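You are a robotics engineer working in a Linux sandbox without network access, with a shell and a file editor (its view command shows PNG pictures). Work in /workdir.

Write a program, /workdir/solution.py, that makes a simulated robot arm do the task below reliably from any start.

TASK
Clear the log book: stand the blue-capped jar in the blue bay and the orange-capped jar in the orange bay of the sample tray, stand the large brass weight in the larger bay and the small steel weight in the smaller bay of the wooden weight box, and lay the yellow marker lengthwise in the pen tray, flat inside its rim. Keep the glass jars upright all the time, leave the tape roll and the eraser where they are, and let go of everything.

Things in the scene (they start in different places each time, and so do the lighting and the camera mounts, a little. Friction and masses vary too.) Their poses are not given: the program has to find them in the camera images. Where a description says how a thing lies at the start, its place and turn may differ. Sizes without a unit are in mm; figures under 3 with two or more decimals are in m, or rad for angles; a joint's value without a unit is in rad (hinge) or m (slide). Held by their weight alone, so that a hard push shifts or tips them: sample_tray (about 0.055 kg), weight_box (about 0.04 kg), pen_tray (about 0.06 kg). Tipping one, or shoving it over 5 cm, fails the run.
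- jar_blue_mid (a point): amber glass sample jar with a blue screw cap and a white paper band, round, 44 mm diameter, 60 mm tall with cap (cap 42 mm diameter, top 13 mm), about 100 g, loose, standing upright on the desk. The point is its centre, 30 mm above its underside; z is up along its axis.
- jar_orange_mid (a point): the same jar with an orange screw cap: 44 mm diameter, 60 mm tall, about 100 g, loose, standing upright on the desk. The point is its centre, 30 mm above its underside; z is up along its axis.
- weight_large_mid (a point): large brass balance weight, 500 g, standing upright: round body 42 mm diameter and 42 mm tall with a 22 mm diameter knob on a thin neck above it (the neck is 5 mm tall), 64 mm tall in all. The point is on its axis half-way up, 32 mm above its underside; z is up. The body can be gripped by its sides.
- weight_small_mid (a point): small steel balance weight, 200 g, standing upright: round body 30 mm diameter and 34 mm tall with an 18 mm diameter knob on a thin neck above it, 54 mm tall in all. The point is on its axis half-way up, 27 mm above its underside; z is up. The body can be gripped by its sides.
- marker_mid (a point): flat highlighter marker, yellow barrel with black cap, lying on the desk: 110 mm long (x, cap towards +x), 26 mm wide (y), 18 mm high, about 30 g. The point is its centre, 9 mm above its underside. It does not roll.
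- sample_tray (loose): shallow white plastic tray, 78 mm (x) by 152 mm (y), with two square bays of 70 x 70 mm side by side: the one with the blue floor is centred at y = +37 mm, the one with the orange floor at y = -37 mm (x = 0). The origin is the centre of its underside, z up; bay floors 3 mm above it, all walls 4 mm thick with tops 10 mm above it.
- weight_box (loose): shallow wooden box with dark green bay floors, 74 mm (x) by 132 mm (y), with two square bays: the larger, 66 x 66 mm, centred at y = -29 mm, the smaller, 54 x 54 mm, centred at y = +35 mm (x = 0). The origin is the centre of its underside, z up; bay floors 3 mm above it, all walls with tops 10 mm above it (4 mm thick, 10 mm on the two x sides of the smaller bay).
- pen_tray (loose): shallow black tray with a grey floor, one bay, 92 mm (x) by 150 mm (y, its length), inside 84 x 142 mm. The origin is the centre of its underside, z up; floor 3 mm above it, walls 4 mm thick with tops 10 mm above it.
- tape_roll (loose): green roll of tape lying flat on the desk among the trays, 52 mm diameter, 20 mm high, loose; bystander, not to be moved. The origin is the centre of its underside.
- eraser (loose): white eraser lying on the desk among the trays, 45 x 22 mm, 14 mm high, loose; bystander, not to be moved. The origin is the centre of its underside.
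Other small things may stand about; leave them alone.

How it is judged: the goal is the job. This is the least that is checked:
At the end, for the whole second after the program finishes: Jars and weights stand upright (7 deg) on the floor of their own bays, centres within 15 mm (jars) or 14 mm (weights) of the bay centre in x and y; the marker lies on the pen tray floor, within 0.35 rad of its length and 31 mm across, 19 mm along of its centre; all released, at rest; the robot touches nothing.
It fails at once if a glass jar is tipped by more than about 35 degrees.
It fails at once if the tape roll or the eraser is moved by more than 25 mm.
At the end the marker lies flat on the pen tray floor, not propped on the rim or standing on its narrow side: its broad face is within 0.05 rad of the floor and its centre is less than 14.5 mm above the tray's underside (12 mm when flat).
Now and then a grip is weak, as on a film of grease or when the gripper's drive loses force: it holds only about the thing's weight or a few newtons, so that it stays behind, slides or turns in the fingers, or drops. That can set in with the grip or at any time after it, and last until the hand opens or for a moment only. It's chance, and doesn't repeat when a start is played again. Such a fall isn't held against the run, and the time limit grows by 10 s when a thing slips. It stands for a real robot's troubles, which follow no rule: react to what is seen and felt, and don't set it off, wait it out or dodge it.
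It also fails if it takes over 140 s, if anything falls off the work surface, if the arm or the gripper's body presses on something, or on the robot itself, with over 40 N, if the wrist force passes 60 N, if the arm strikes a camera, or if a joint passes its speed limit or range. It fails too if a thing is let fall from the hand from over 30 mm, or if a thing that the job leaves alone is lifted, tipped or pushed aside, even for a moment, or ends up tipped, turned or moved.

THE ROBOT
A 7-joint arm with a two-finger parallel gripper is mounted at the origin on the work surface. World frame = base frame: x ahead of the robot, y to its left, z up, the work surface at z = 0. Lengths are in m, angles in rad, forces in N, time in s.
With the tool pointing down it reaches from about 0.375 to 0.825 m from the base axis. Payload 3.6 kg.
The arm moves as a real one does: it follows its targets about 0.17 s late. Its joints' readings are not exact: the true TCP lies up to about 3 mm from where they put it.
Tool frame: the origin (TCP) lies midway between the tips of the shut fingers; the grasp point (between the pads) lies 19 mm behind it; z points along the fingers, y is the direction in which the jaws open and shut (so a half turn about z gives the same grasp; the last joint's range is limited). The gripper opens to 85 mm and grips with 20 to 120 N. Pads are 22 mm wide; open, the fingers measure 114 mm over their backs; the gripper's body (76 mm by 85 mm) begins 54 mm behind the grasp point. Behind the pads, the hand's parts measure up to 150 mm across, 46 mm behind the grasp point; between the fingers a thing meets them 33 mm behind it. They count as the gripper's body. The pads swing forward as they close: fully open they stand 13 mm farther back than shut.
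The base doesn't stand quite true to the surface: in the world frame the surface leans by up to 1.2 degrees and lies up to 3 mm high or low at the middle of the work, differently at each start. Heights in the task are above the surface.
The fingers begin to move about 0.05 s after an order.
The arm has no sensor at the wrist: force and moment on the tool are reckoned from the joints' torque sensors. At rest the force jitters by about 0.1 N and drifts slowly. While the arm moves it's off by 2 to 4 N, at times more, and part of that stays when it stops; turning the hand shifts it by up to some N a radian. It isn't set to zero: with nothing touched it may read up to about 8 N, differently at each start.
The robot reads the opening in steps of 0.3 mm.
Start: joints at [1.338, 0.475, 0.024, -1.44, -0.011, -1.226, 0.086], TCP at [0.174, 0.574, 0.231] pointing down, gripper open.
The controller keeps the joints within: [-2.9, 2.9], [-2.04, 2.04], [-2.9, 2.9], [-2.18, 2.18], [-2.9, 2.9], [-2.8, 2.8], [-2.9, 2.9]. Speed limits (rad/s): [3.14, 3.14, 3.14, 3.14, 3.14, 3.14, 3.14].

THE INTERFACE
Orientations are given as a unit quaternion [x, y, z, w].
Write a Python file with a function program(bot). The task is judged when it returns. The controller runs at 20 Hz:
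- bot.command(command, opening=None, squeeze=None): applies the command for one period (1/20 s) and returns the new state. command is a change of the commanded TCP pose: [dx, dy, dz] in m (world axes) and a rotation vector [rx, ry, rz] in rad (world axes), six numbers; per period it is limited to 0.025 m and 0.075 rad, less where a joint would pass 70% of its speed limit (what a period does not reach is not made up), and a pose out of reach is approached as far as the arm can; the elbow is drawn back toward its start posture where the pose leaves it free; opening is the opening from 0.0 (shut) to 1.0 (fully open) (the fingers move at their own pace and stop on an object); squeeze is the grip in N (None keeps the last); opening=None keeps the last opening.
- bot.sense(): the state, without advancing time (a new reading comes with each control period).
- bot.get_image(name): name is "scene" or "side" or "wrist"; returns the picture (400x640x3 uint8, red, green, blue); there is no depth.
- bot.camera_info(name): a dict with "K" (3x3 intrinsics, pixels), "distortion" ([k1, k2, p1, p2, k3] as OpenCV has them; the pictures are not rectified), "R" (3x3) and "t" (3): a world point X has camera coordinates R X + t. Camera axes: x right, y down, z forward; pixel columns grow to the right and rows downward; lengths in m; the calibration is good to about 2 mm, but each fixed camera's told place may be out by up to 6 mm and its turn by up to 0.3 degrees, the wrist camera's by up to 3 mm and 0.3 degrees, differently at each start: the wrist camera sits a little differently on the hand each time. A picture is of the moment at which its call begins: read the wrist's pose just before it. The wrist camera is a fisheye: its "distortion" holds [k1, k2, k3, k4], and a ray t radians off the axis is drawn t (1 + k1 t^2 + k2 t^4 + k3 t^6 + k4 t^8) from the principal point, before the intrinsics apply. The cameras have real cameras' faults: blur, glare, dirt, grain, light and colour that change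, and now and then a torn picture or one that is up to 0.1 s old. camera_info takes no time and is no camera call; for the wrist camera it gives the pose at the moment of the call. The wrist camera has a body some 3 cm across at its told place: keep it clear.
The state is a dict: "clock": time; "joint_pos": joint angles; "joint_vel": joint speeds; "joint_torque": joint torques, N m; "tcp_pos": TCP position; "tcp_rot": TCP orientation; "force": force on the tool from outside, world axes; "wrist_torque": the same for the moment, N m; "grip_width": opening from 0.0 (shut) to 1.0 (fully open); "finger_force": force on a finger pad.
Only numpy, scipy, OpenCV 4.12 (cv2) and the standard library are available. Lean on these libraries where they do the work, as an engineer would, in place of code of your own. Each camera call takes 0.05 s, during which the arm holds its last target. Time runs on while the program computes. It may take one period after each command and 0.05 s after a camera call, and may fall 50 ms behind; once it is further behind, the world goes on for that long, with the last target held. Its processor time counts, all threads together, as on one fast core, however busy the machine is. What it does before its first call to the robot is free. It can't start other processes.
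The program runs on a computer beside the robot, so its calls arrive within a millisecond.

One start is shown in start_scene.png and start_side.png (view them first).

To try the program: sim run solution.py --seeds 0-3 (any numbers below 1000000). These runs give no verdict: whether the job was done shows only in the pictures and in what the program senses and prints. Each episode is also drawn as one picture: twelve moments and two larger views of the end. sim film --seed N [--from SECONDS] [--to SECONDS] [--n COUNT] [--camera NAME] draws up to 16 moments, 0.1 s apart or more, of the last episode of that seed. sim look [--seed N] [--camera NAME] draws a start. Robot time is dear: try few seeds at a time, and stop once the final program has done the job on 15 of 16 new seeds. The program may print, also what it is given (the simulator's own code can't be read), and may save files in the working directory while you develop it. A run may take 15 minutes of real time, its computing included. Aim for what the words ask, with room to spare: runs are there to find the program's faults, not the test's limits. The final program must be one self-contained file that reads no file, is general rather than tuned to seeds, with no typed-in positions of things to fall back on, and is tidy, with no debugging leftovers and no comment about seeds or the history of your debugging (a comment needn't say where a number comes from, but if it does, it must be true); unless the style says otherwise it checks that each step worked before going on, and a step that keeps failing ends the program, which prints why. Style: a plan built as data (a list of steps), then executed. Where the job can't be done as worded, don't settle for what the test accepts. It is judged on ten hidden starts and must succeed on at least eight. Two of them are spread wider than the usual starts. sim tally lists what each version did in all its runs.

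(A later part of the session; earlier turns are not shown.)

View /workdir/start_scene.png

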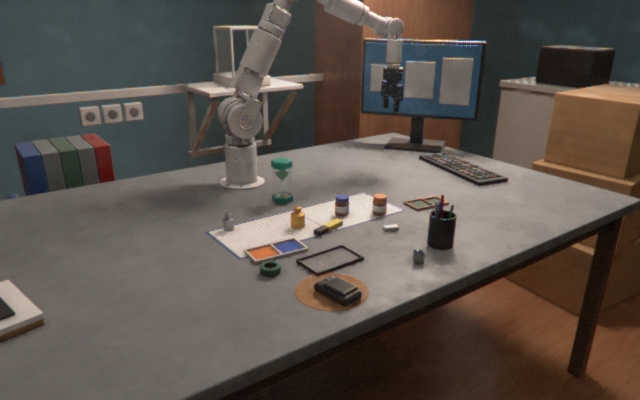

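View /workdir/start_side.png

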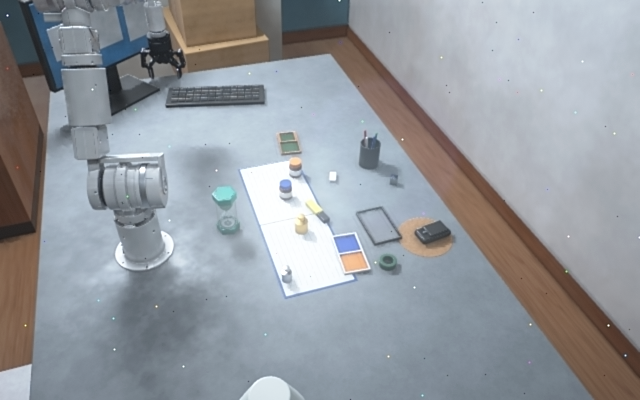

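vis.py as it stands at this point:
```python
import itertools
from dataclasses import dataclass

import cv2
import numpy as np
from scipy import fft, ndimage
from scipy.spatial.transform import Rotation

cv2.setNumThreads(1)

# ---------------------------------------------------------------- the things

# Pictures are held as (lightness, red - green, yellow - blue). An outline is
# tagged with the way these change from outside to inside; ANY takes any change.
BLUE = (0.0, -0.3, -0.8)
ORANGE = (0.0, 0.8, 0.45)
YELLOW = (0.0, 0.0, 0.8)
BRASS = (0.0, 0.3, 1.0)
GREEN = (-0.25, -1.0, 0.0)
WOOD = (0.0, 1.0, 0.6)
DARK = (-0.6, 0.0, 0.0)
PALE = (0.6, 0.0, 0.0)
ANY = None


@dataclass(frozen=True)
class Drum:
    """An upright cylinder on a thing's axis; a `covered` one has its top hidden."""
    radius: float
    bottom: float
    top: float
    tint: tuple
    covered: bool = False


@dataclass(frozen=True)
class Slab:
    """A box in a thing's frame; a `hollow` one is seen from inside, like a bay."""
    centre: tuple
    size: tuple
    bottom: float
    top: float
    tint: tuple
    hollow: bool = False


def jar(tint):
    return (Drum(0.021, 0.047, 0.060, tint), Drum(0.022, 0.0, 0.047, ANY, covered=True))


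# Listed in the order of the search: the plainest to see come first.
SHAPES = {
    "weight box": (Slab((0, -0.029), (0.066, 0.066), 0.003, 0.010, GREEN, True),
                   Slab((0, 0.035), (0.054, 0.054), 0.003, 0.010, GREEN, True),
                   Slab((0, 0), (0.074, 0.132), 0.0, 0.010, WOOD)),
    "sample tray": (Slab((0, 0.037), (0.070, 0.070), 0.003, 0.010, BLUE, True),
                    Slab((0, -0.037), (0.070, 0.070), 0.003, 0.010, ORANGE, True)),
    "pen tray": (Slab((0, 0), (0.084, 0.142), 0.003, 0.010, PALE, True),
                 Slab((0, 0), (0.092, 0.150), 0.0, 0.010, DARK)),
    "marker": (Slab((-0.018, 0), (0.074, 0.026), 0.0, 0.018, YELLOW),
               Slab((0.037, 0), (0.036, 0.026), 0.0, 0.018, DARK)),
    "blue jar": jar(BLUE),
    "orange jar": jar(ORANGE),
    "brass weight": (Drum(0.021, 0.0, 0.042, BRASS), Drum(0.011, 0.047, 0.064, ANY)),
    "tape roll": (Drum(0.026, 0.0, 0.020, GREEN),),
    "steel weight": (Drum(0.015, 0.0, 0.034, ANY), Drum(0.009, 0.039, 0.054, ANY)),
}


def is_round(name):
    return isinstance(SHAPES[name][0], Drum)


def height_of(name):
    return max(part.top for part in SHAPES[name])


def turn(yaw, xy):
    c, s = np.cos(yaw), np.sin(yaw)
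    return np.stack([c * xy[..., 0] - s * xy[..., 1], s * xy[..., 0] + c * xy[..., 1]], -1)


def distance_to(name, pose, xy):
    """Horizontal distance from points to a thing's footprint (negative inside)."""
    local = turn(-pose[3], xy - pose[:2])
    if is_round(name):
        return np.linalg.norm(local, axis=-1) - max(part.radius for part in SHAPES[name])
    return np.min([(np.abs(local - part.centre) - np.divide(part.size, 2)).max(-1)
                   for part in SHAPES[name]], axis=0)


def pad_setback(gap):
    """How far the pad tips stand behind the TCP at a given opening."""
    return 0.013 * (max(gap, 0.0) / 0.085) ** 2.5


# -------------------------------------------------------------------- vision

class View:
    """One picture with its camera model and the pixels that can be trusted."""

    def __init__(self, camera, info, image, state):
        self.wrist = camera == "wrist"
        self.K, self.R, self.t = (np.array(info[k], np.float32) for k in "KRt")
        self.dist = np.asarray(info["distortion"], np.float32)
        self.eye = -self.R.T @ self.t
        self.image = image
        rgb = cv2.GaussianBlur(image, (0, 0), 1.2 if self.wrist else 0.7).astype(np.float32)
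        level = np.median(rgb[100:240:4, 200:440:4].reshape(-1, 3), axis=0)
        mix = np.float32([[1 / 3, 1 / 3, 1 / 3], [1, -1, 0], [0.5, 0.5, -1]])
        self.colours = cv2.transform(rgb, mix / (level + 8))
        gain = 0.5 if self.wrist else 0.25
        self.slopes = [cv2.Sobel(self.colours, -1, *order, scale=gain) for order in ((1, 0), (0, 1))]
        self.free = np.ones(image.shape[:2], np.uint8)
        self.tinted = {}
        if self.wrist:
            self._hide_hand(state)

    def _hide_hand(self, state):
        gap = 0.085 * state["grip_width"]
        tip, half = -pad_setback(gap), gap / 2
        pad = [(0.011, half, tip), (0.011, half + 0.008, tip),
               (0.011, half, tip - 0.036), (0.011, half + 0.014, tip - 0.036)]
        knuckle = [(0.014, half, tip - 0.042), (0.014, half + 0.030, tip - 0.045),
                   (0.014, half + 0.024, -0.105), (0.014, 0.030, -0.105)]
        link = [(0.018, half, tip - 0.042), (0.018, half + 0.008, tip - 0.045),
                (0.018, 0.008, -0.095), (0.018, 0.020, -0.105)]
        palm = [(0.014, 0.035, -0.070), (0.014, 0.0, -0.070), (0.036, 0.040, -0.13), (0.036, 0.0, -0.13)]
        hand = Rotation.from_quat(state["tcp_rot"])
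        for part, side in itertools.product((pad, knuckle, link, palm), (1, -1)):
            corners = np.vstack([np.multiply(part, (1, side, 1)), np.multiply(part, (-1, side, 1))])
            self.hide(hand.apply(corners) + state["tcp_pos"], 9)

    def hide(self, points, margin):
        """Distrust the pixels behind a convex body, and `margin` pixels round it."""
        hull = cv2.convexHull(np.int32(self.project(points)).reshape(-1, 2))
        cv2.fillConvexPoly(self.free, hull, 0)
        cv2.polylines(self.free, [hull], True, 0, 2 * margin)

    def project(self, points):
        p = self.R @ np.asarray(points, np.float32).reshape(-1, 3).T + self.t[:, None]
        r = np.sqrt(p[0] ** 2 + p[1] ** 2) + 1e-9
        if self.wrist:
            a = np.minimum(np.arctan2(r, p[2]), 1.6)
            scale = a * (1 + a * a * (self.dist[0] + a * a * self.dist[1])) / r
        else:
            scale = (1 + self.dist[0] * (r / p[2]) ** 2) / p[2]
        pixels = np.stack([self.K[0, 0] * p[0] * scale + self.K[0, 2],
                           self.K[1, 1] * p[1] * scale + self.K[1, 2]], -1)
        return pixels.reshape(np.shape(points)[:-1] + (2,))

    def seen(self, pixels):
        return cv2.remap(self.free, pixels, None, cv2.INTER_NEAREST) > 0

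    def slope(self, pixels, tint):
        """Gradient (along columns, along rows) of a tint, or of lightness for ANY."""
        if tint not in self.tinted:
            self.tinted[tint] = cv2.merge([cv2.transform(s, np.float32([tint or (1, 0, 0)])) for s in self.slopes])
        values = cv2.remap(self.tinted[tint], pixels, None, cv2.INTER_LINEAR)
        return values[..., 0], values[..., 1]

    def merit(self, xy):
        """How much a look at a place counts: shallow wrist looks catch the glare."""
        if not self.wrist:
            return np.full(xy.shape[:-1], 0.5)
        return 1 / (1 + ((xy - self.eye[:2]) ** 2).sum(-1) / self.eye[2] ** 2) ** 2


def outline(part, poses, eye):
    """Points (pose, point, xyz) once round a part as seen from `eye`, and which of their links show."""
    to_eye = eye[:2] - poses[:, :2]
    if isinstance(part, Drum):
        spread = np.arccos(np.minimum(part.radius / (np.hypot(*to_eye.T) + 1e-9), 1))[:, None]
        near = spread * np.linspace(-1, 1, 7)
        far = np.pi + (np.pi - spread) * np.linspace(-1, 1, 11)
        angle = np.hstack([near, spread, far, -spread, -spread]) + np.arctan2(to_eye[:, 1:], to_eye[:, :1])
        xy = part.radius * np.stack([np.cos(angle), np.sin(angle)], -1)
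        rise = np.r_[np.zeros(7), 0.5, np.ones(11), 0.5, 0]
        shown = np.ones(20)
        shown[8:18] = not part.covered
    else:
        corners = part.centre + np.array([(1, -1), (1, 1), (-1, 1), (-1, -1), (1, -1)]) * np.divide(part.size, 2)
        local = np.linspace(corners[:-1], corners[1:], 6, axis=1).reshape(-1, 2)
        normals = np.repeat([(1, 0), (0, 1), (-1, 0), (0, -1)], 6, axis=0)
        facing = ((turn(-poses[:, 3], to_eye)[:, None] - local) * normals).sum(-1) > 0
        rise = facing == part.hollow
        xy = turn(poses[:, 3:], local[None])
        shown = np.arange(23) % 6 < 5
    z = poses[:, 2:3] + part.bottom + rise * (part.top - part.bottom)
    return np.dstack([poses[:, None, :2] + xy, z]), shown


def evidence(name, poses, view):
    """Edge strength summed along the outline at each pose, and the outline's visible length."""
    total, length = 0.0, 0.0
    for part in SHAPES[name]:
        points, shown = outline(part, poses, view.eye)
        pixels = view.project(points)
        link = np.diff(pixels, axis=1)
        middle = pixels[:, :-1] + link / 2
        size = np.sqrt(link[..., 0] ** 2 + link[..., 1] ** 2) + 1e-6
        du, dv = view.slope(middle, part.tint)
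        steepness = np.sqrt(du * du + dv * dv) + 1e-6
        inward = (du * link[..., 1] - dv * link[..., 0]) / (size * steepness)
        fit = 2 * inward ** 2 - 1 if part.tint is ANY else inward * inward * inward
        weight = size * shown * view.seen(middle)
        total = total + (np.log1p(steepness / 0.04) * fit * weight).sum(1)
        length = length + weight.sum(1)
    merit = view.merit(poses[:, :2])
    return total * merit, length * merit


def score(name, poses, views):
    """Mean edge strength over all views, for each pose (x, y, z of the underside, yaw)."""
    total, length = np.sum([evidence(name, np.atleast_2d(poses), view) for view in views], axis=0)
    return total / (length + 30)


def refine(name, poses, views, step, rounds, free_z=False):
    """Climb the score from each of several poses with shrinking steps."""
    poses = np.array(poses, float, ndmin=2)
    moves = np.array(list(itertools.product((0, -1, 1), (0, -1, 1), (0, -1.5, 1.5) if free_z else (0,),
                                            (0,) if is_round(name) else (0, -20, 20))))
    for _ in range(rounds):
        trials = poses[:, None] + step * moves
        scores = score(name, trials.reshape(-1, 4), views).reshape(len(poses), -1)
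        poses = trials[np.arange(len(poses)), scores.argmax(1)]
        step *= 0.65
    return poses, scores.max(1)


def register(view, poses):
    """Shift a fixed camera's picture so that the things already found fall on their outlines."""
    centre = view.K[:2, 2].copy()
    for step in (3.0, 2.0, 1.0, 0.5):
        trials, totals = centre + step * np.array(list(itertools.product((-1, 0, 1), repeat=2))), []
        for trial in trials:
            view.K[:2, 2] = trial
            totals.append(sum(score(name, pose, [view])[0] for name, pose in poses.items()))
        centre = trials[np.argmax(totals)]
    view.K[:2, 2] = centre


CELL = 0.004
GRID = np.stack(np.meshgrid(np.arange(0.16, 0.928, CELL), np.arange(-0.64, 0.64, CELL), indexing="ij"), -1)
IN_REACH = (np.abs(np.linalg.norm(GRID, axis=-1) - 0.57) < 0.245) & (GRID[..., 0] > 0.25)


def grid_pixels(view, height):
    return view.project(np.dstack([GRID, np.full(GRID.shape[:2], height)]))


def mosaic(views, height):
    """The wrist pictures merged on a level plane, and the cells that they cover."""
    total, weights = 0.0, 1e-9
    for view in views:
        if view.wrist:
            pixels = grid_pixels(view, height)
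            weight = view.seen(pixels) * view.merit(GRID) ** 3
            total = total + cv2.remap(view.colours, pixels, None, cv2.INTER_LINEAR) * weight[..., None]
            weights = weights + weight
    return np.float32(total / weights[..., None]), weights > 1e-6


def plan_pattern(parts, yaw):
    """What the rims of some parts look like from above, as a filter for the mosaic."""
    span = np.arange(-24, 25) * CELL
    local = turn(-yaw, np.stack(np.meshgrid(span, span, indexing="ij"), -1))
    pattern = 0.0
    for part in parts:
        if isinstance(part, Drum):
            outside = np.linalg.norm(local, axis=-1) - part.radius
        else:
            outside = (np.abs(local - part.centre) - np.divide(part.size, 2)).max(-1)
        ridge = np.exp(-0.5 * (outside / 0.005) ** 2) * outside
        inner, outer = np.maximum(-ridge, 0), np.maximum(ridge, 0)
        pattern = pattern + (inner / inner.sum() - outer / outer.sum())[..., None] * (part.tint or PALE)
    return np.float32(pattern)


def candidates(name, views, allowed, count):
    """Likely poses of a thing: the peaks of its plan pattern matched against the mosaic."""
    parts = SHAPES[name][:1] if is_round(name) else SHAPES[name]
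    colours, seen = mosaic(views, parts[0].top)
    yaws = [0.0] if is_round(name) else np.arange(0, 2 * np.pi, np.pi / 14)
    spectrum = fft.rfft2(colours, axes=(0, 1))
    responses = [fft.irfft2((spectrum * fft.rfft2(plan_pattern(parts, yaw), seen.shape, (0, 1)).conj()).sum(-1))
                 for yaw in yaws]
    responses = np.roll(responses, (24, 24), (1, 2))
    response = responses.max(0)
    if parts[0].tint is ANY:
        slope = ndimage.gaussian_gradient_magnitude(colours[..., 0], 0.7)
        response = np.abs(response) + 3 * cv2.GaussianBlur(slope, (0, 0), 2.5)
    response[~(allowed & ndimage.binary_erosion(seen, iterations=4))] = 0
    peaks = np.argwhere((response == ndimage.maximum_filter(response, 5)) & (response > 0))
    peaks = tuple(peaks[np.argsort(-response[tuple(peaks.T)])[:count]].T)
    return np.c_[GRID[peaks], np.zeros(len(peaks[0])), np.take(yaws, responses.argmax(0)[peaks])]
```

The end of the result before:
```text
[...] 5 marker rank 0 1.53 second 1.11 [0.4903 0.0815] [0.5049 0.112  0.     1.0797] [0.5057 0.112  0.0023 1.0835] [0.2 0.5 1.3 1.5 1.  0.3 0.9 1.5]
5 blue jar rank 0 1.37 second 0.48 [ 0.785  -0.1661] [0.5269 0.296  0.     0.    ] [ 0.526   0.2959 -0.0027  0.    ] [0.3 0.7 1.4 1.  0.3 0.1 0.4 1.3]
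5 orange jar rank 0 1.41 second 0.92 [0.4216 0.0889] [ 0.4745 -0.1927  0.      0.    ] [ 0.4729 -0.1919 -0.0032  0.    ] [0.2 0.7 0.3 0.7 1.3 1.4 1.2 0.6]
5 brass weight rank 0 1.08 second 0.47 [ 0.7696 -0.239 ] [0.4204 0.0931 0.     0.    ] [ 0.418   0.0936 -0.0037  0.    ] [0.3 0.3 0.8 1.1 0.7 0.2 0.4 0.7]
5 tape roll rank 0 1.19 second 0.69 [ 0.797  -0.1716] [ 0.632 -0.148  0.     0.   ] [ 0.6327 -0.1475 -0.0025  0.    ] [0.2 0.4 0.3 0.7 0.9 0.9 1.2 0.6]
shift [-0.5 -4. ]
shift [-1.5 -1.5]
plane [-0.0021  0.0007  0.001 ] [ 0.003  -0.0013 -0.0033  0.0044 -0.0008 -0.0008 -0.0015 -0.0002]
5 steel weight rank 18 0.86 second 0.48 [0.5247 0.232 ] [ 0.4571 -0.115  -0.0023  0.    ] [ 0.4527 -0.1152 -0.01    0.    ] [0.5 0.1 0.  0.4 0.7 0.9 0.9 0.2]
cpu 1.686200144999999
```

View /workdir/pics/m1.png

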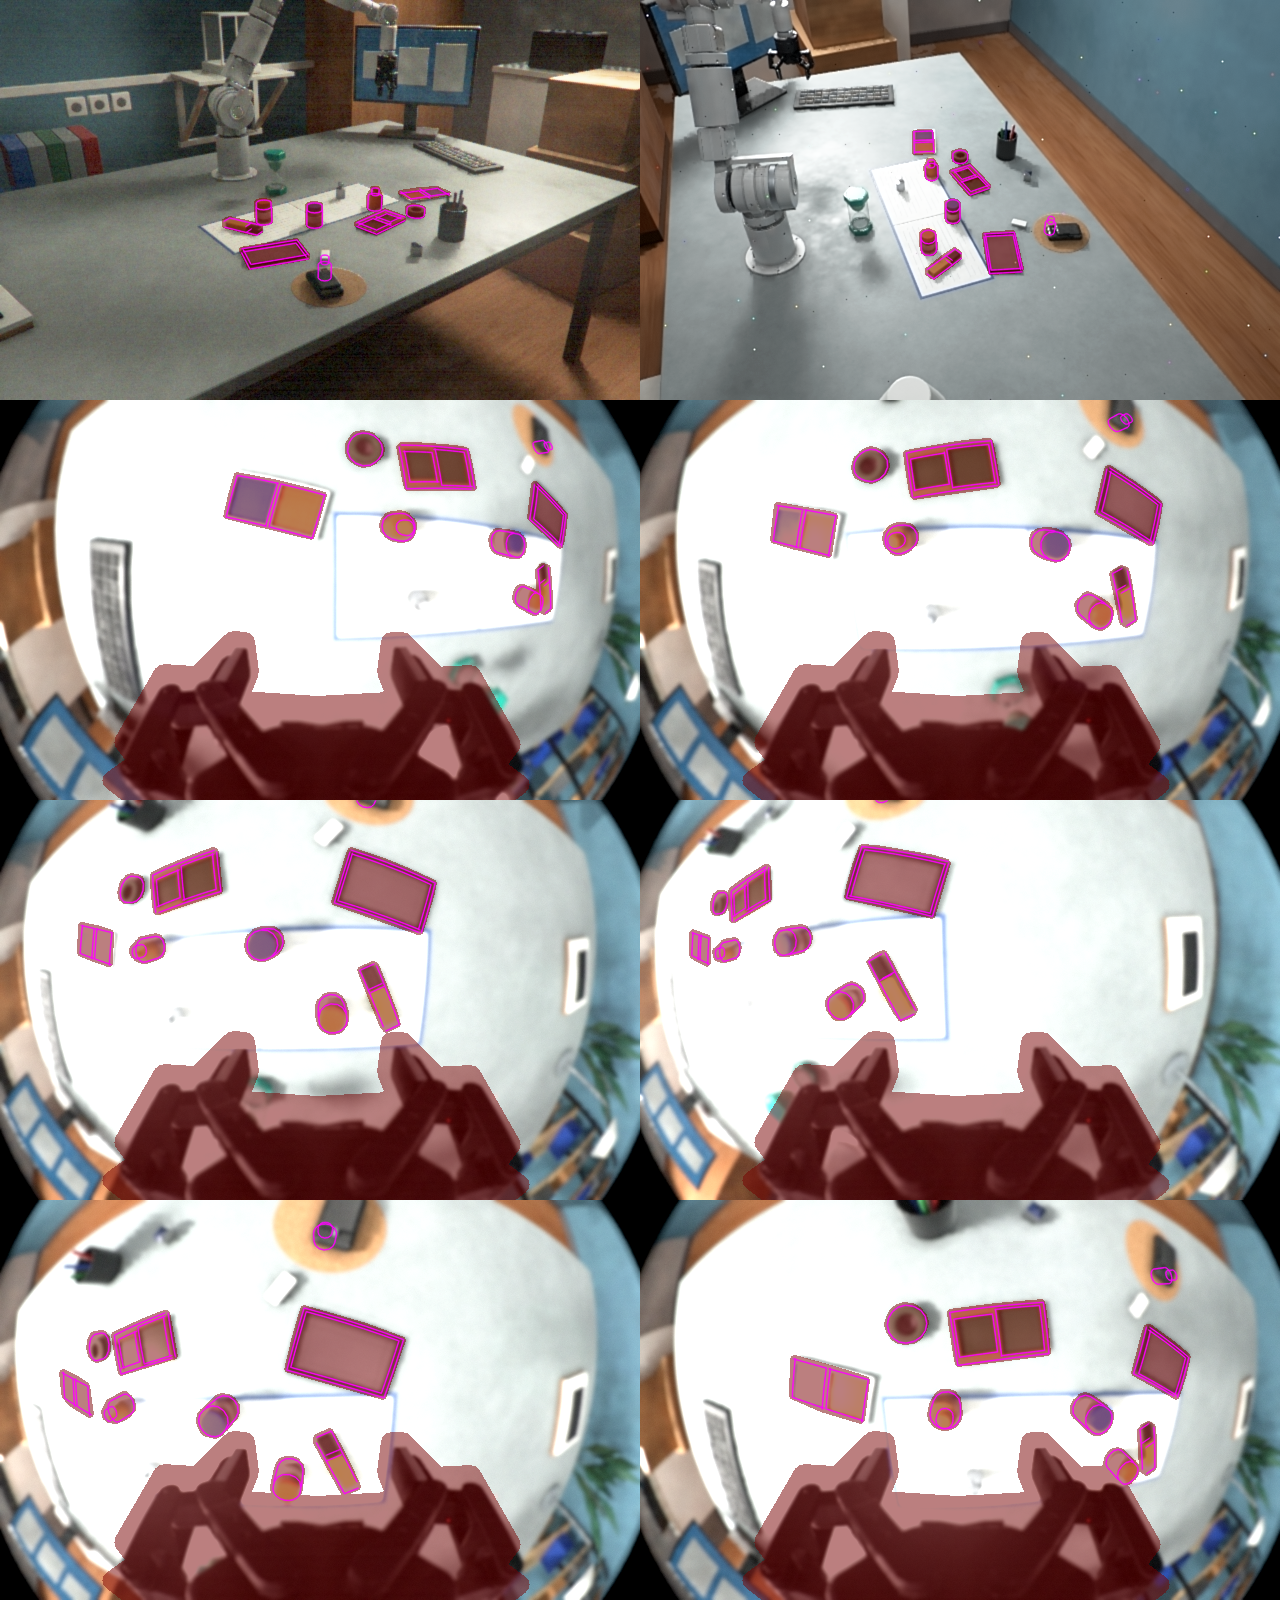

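```bash
cd /workdir; cat > t2.py <<'E'
import pickle,glob,time,sys
from vis import *
import vis
np.set_printoptions(precision=3,suppress=True,linewidth=200)
rows=[]
for i,f in enumerate(sorted(glob.glob('data/s_*.pkl'))):
    out,log=pickle.load(open(f,'rb'))
    oo=[(out[k][0],out[k][1],np.uint8((out[k][2]*.5+out[k+2][2]*.5)),out[k][3]) for k in (0,1)]+out[4:]
    views=[View(*o) for o in oo]; wv=[v for v in views if v.wrist]
    allowed=IN_REACH.copy(); poses={}
    for n in list(SHAPES)[:-1]:
        c=candidates(n,wv,allowed,8)
        p,s=refine(n,c,wv,0.005,4)
        q,s2=refine(n,p[s.argmax()],wv,0.003,7,True)
        poses[n]=q[0]
        allowed&=distance_to(n,q[0],GRID)>0.02
    for v in views[:2]: register(v,poses)
    for v in views:
        for m,p in poses.items():
            v.hide(np.vstack([outline(part,p[None],v.eye)[0][0] for part in SHAPES[m]]),4 if v.wrist else 1)
    A=np.array([[1,p[0]-.55,p[1]] for p in poses.values()]); z=np.array([p[2] for p in poses.values()])
    pl=np.linalg.solve(A.T@A/.002**2+np.diag([1/.004**2,1/.012**2,1/.012**2]),A.T@z/.002**2)
    t=time.process_time()
    xy=GRID[allowed]; c=np.c_[xy,pl[0]+(xy[:,0]-.55)*pl[1]+xy[:,1]*pl[2],0*xy[:,0]]
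    n='steel weight'
    maps=[]
    for g in (wv,views[:1],views[1:2]):
        m=np.zeros(allowed.shape); m[allowed]=np.concatenate([score(n,cc,g) for cc in np.array_split(c,30)]); maps.append(m)
    print('cpu',time.process_time()-t,len(c))
    M=[ndimage.maximum_filter(m,1) for m in maps]
    tot=(2*M[0]+M[1]+M[2])/4
    pk=np.argwhere(tot==ndimage.maximum_filter(tot,9)); pk=pk[np.argsort(-tot[tuple(pk.T)])[:4]]
    for k in pk: print(i,GRID[tuple(k)],'%.2f'%tot[tuple(k)],np.array([m[tuple(k)] for m in M]))
    rows.append(np.hstack([np.uint8(np.clip(m[::-1,::-1]*300,0,255)) for m in maps+[tot]]))
cv2.imwrite('pics/z.png',np.vstack(rows))
E
OPENBLAS_NUM_THREADS=1 python3 t2.py
```

View /workdir/pics/z.png

```text
cpu 1.019958612 30251
0 [ 0.492 -0.308] 0.48 [0.519 0.563 0.312]
0 [0.784 0.172] 0.35 [0.404 0.292 0.287]
0 [0.432 0.064] 0.28 [0.348 0.227 0.184]
0 [0.428 0.044] 0.27 [0.293 0.115 0.372]
cpu 0.996469995 30253
1 [ 0.784 -0.188] 0.29 [ 0.594 -0.128  0.089]
1 [0.416 0.152] 0.28 [0.214 0.278 0.403]
1 [ 0.776 -0.212] 0.25 [ 0.408 -0.052  0.227]
1 [ 0.536 -0.08 ] 0.16 [0.212 0.189 0.02 ]
cpu 1.0124586160000009 30238
2 [ 0.544 -0.024] 0.42 [0.527 0.346 0.287]
2 [ 0.668 -0.136] 0.27 [ 0.368 -0.047  0.382]
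2 [0.512 0.068] 0.25 [ 0.381 -0.041  0.263]
2 [0.536 0.264] 0.21 [ 0.46   0.029 -0.102]
cpu 1.0349757569999998 30275
3 [0.448 0.056] 0.59 [0.671 0.304 0.722]
3 [ 0.536 -0.016] 0.41 [ 0.585  0.479 -0.012]
3 [ 0.644 -0.204] 0.35 [ 0.656 -0.088  0.171]
3 [ 0.784 -0.204] 0.23 [ 0.535 -0.141 -0.   ]
cpu 1.0446328640000004 30263
4 [ 0.392 -0.216] 0.69 [0.943 0.564 0.326]
4 [0.648 0.184] 0.33 [0.544 0.228 0.021]
4 [0.54 0.04] 0.31 [ 0.438  0.376 -0.015]
4 [0.54 0.22] 0.26 [ 0.407  0.335 -0.101]
cpu 1.0305966569999985 30278
5 [ 0.456 -0.112] 0.69 [0.722 0.798 0.527]
5 [0.524 0.228] 0.32 [0.451 0.059 0.308]
5 [ 0.788 -0.184] 0.28 [ 0.445 -0.056  0.3  ]
5 [0.696 0.132] 0.28 [ 0.431 -0.018  0.274]
```

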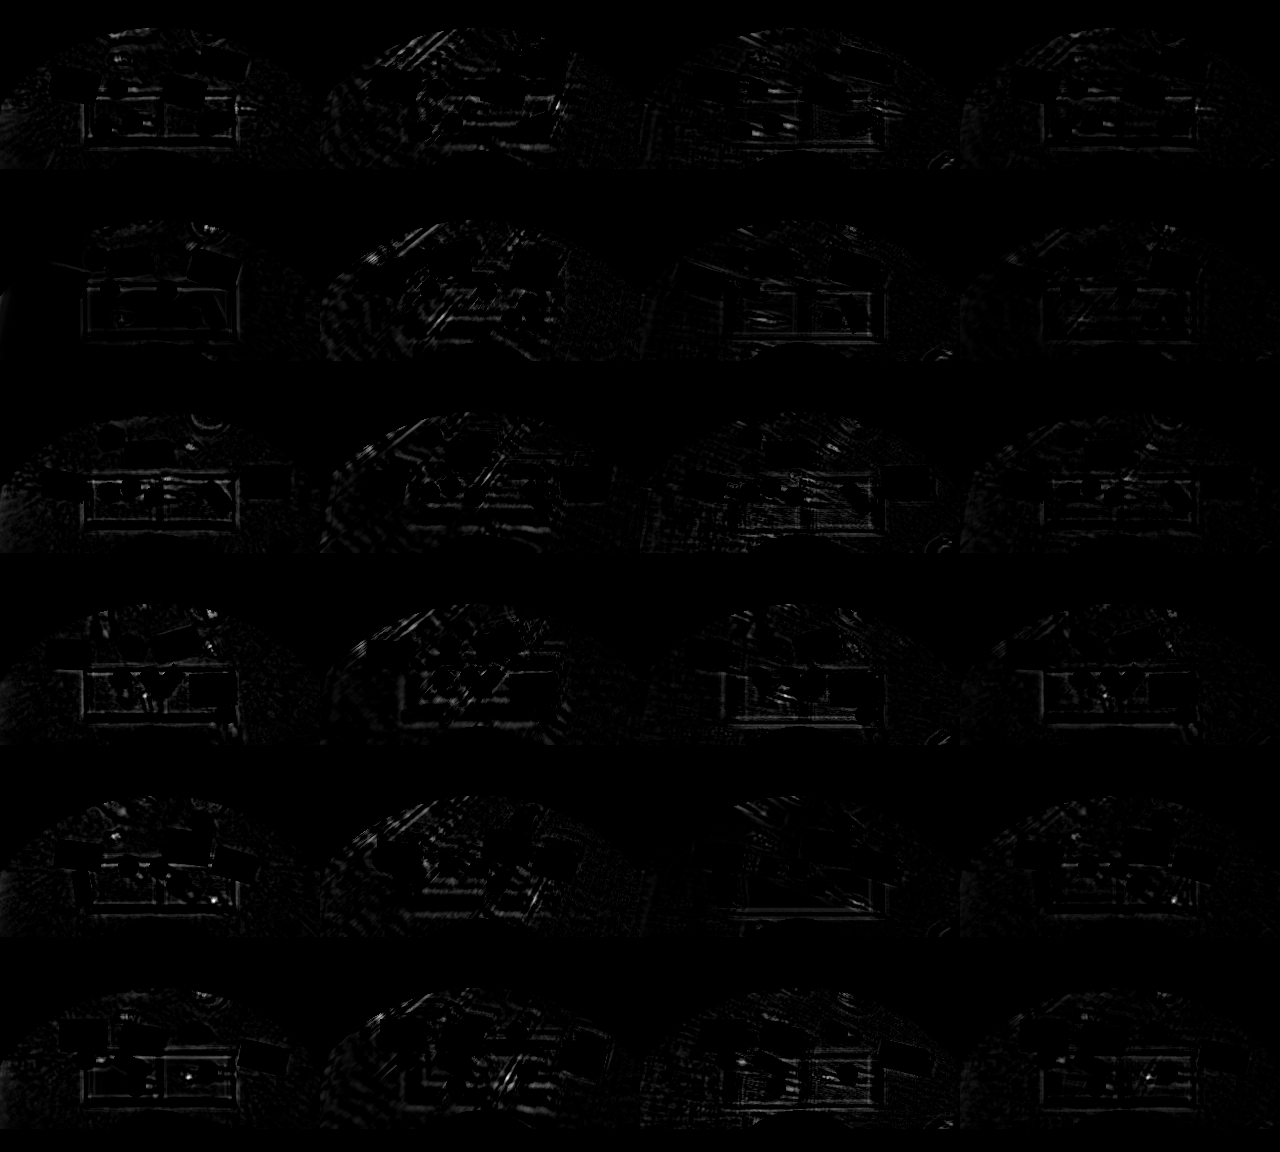

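```bash
cd /workdir; python3 - <<'E'
s=open('vis.py').read()
s=s.replace('''    "steel weight": (Drum(0.015, 0.0, 0.034, ANY), Drum(0.009, 0.039, 0.054, ANY)),
''','''    "steel weight": (Drum(0.015, 0.0, 0.034, ANY), Drum(0.009, 0.039, 0.054, ANY)),
    "eraser": (Slab((0, 0), (0.045, 0.022), 0.0, 0.014, PALE),),
''')
a=s.index('    if parts[0].tint is ANY:\n        slope'); b=s.index('    response[~(allowed')
s=s[:a]+s[b:]
a=s.index('    response[~(allowed')
s=s[:a]+'''    peaks = best_peaks(response * (allowed & ndimage.binary_erosion(seen, iterations=4)), count)
    return np.c_[GRID[peaks], np.zeros(len(peaks[0])), np.take(yaws, responses.argmax(0)[peaks])]


def best_peaks(response, count):
    peaks = np.argwhere((response == ndimage.maximum_filter(response, 7)) & (response > 0))
    return tuple(peaks[np.argsort(-response[tuple(peaks.T)])[:count]].T)


def hide_thing(view, name, pose):
    corners = [outline(part, pose[None], view.eye)[0][0] for part in SHAPES[name]]
    view.hide(np.vstack(corners), 4 if view.wrist else 1)


def tall_clutter(views):
    """Grid cells where something dark or coloured stands higher than any thing of the job."""
    marks = []
    for view in views:
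        light, red, yellow = cv2.split(view.colours)
        desk = cv2.resize(cv2.medianBlur(np.uint8(np.clip(light[::4, ::4] * 100, 0, 255)), 21), light.shape[::-1]) / 100
        marks.append(np.uint8((light < 0.6 * desk) | (np.hypot(red, yellow) > 0.2 * light + 0.03)))
    occupied = np.zeros(GRID.shape[:2], bool)
    for height in np.arange(0.085, 0.15, 0.01):
        votes, looks = 0, 0
        for view, mark in zip(views, marks):
            pixels = grid_pixels(view, height)
            seen = view.seen(pixels)
            votes, looks = votes + seen * cv2.remap(mark, pixels, None, cv2.INTER_NEAREST), looks + seen
        occupied |= ndimage.binary_opening((looks >= 3) & (votes >= 0.85 * looks), iterations=2)
    return occupied
'''
s=s.replace("(part.tint or PALE)","part.tint")
open('vis.py','w').write(s)
E
cat > t3.py <<'E'
import pickle,glob,time,sys
from vis import *
rows=[]
for i,f in enumerate(sorted(glob.glob('data/s_*.pkl'))):
    out,log=pickle.load(open(f,'rb'))
    views=[View(*o) for o in out[2:]]
    t=time.process_time();o=tall_clutter(views);print(time.process_time()-t)
    m=np.uint8(np.clip(mosaic(views,0)[0][...,0]*128,0,255)); m=cv2.cvtColor(m,cv2.COLOR_GRAY2BGR); m[o]=(0,0,255)
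    rows.append(cv2.resize(m[::-1,::-1],None,fx=2,fy=2))
cv2.imwrite('pics/z.png',np.vstack([np.hstack(rows[k:k+2]) for k in (0,2,4)]))
E
python3 t3.py
```

View /workdir/pics/z.png

```text
0.21778992499999994
0.232910132
0.24229395899999995
0.25639664500000015
0.2574121960000002
0.25027485800000004
```

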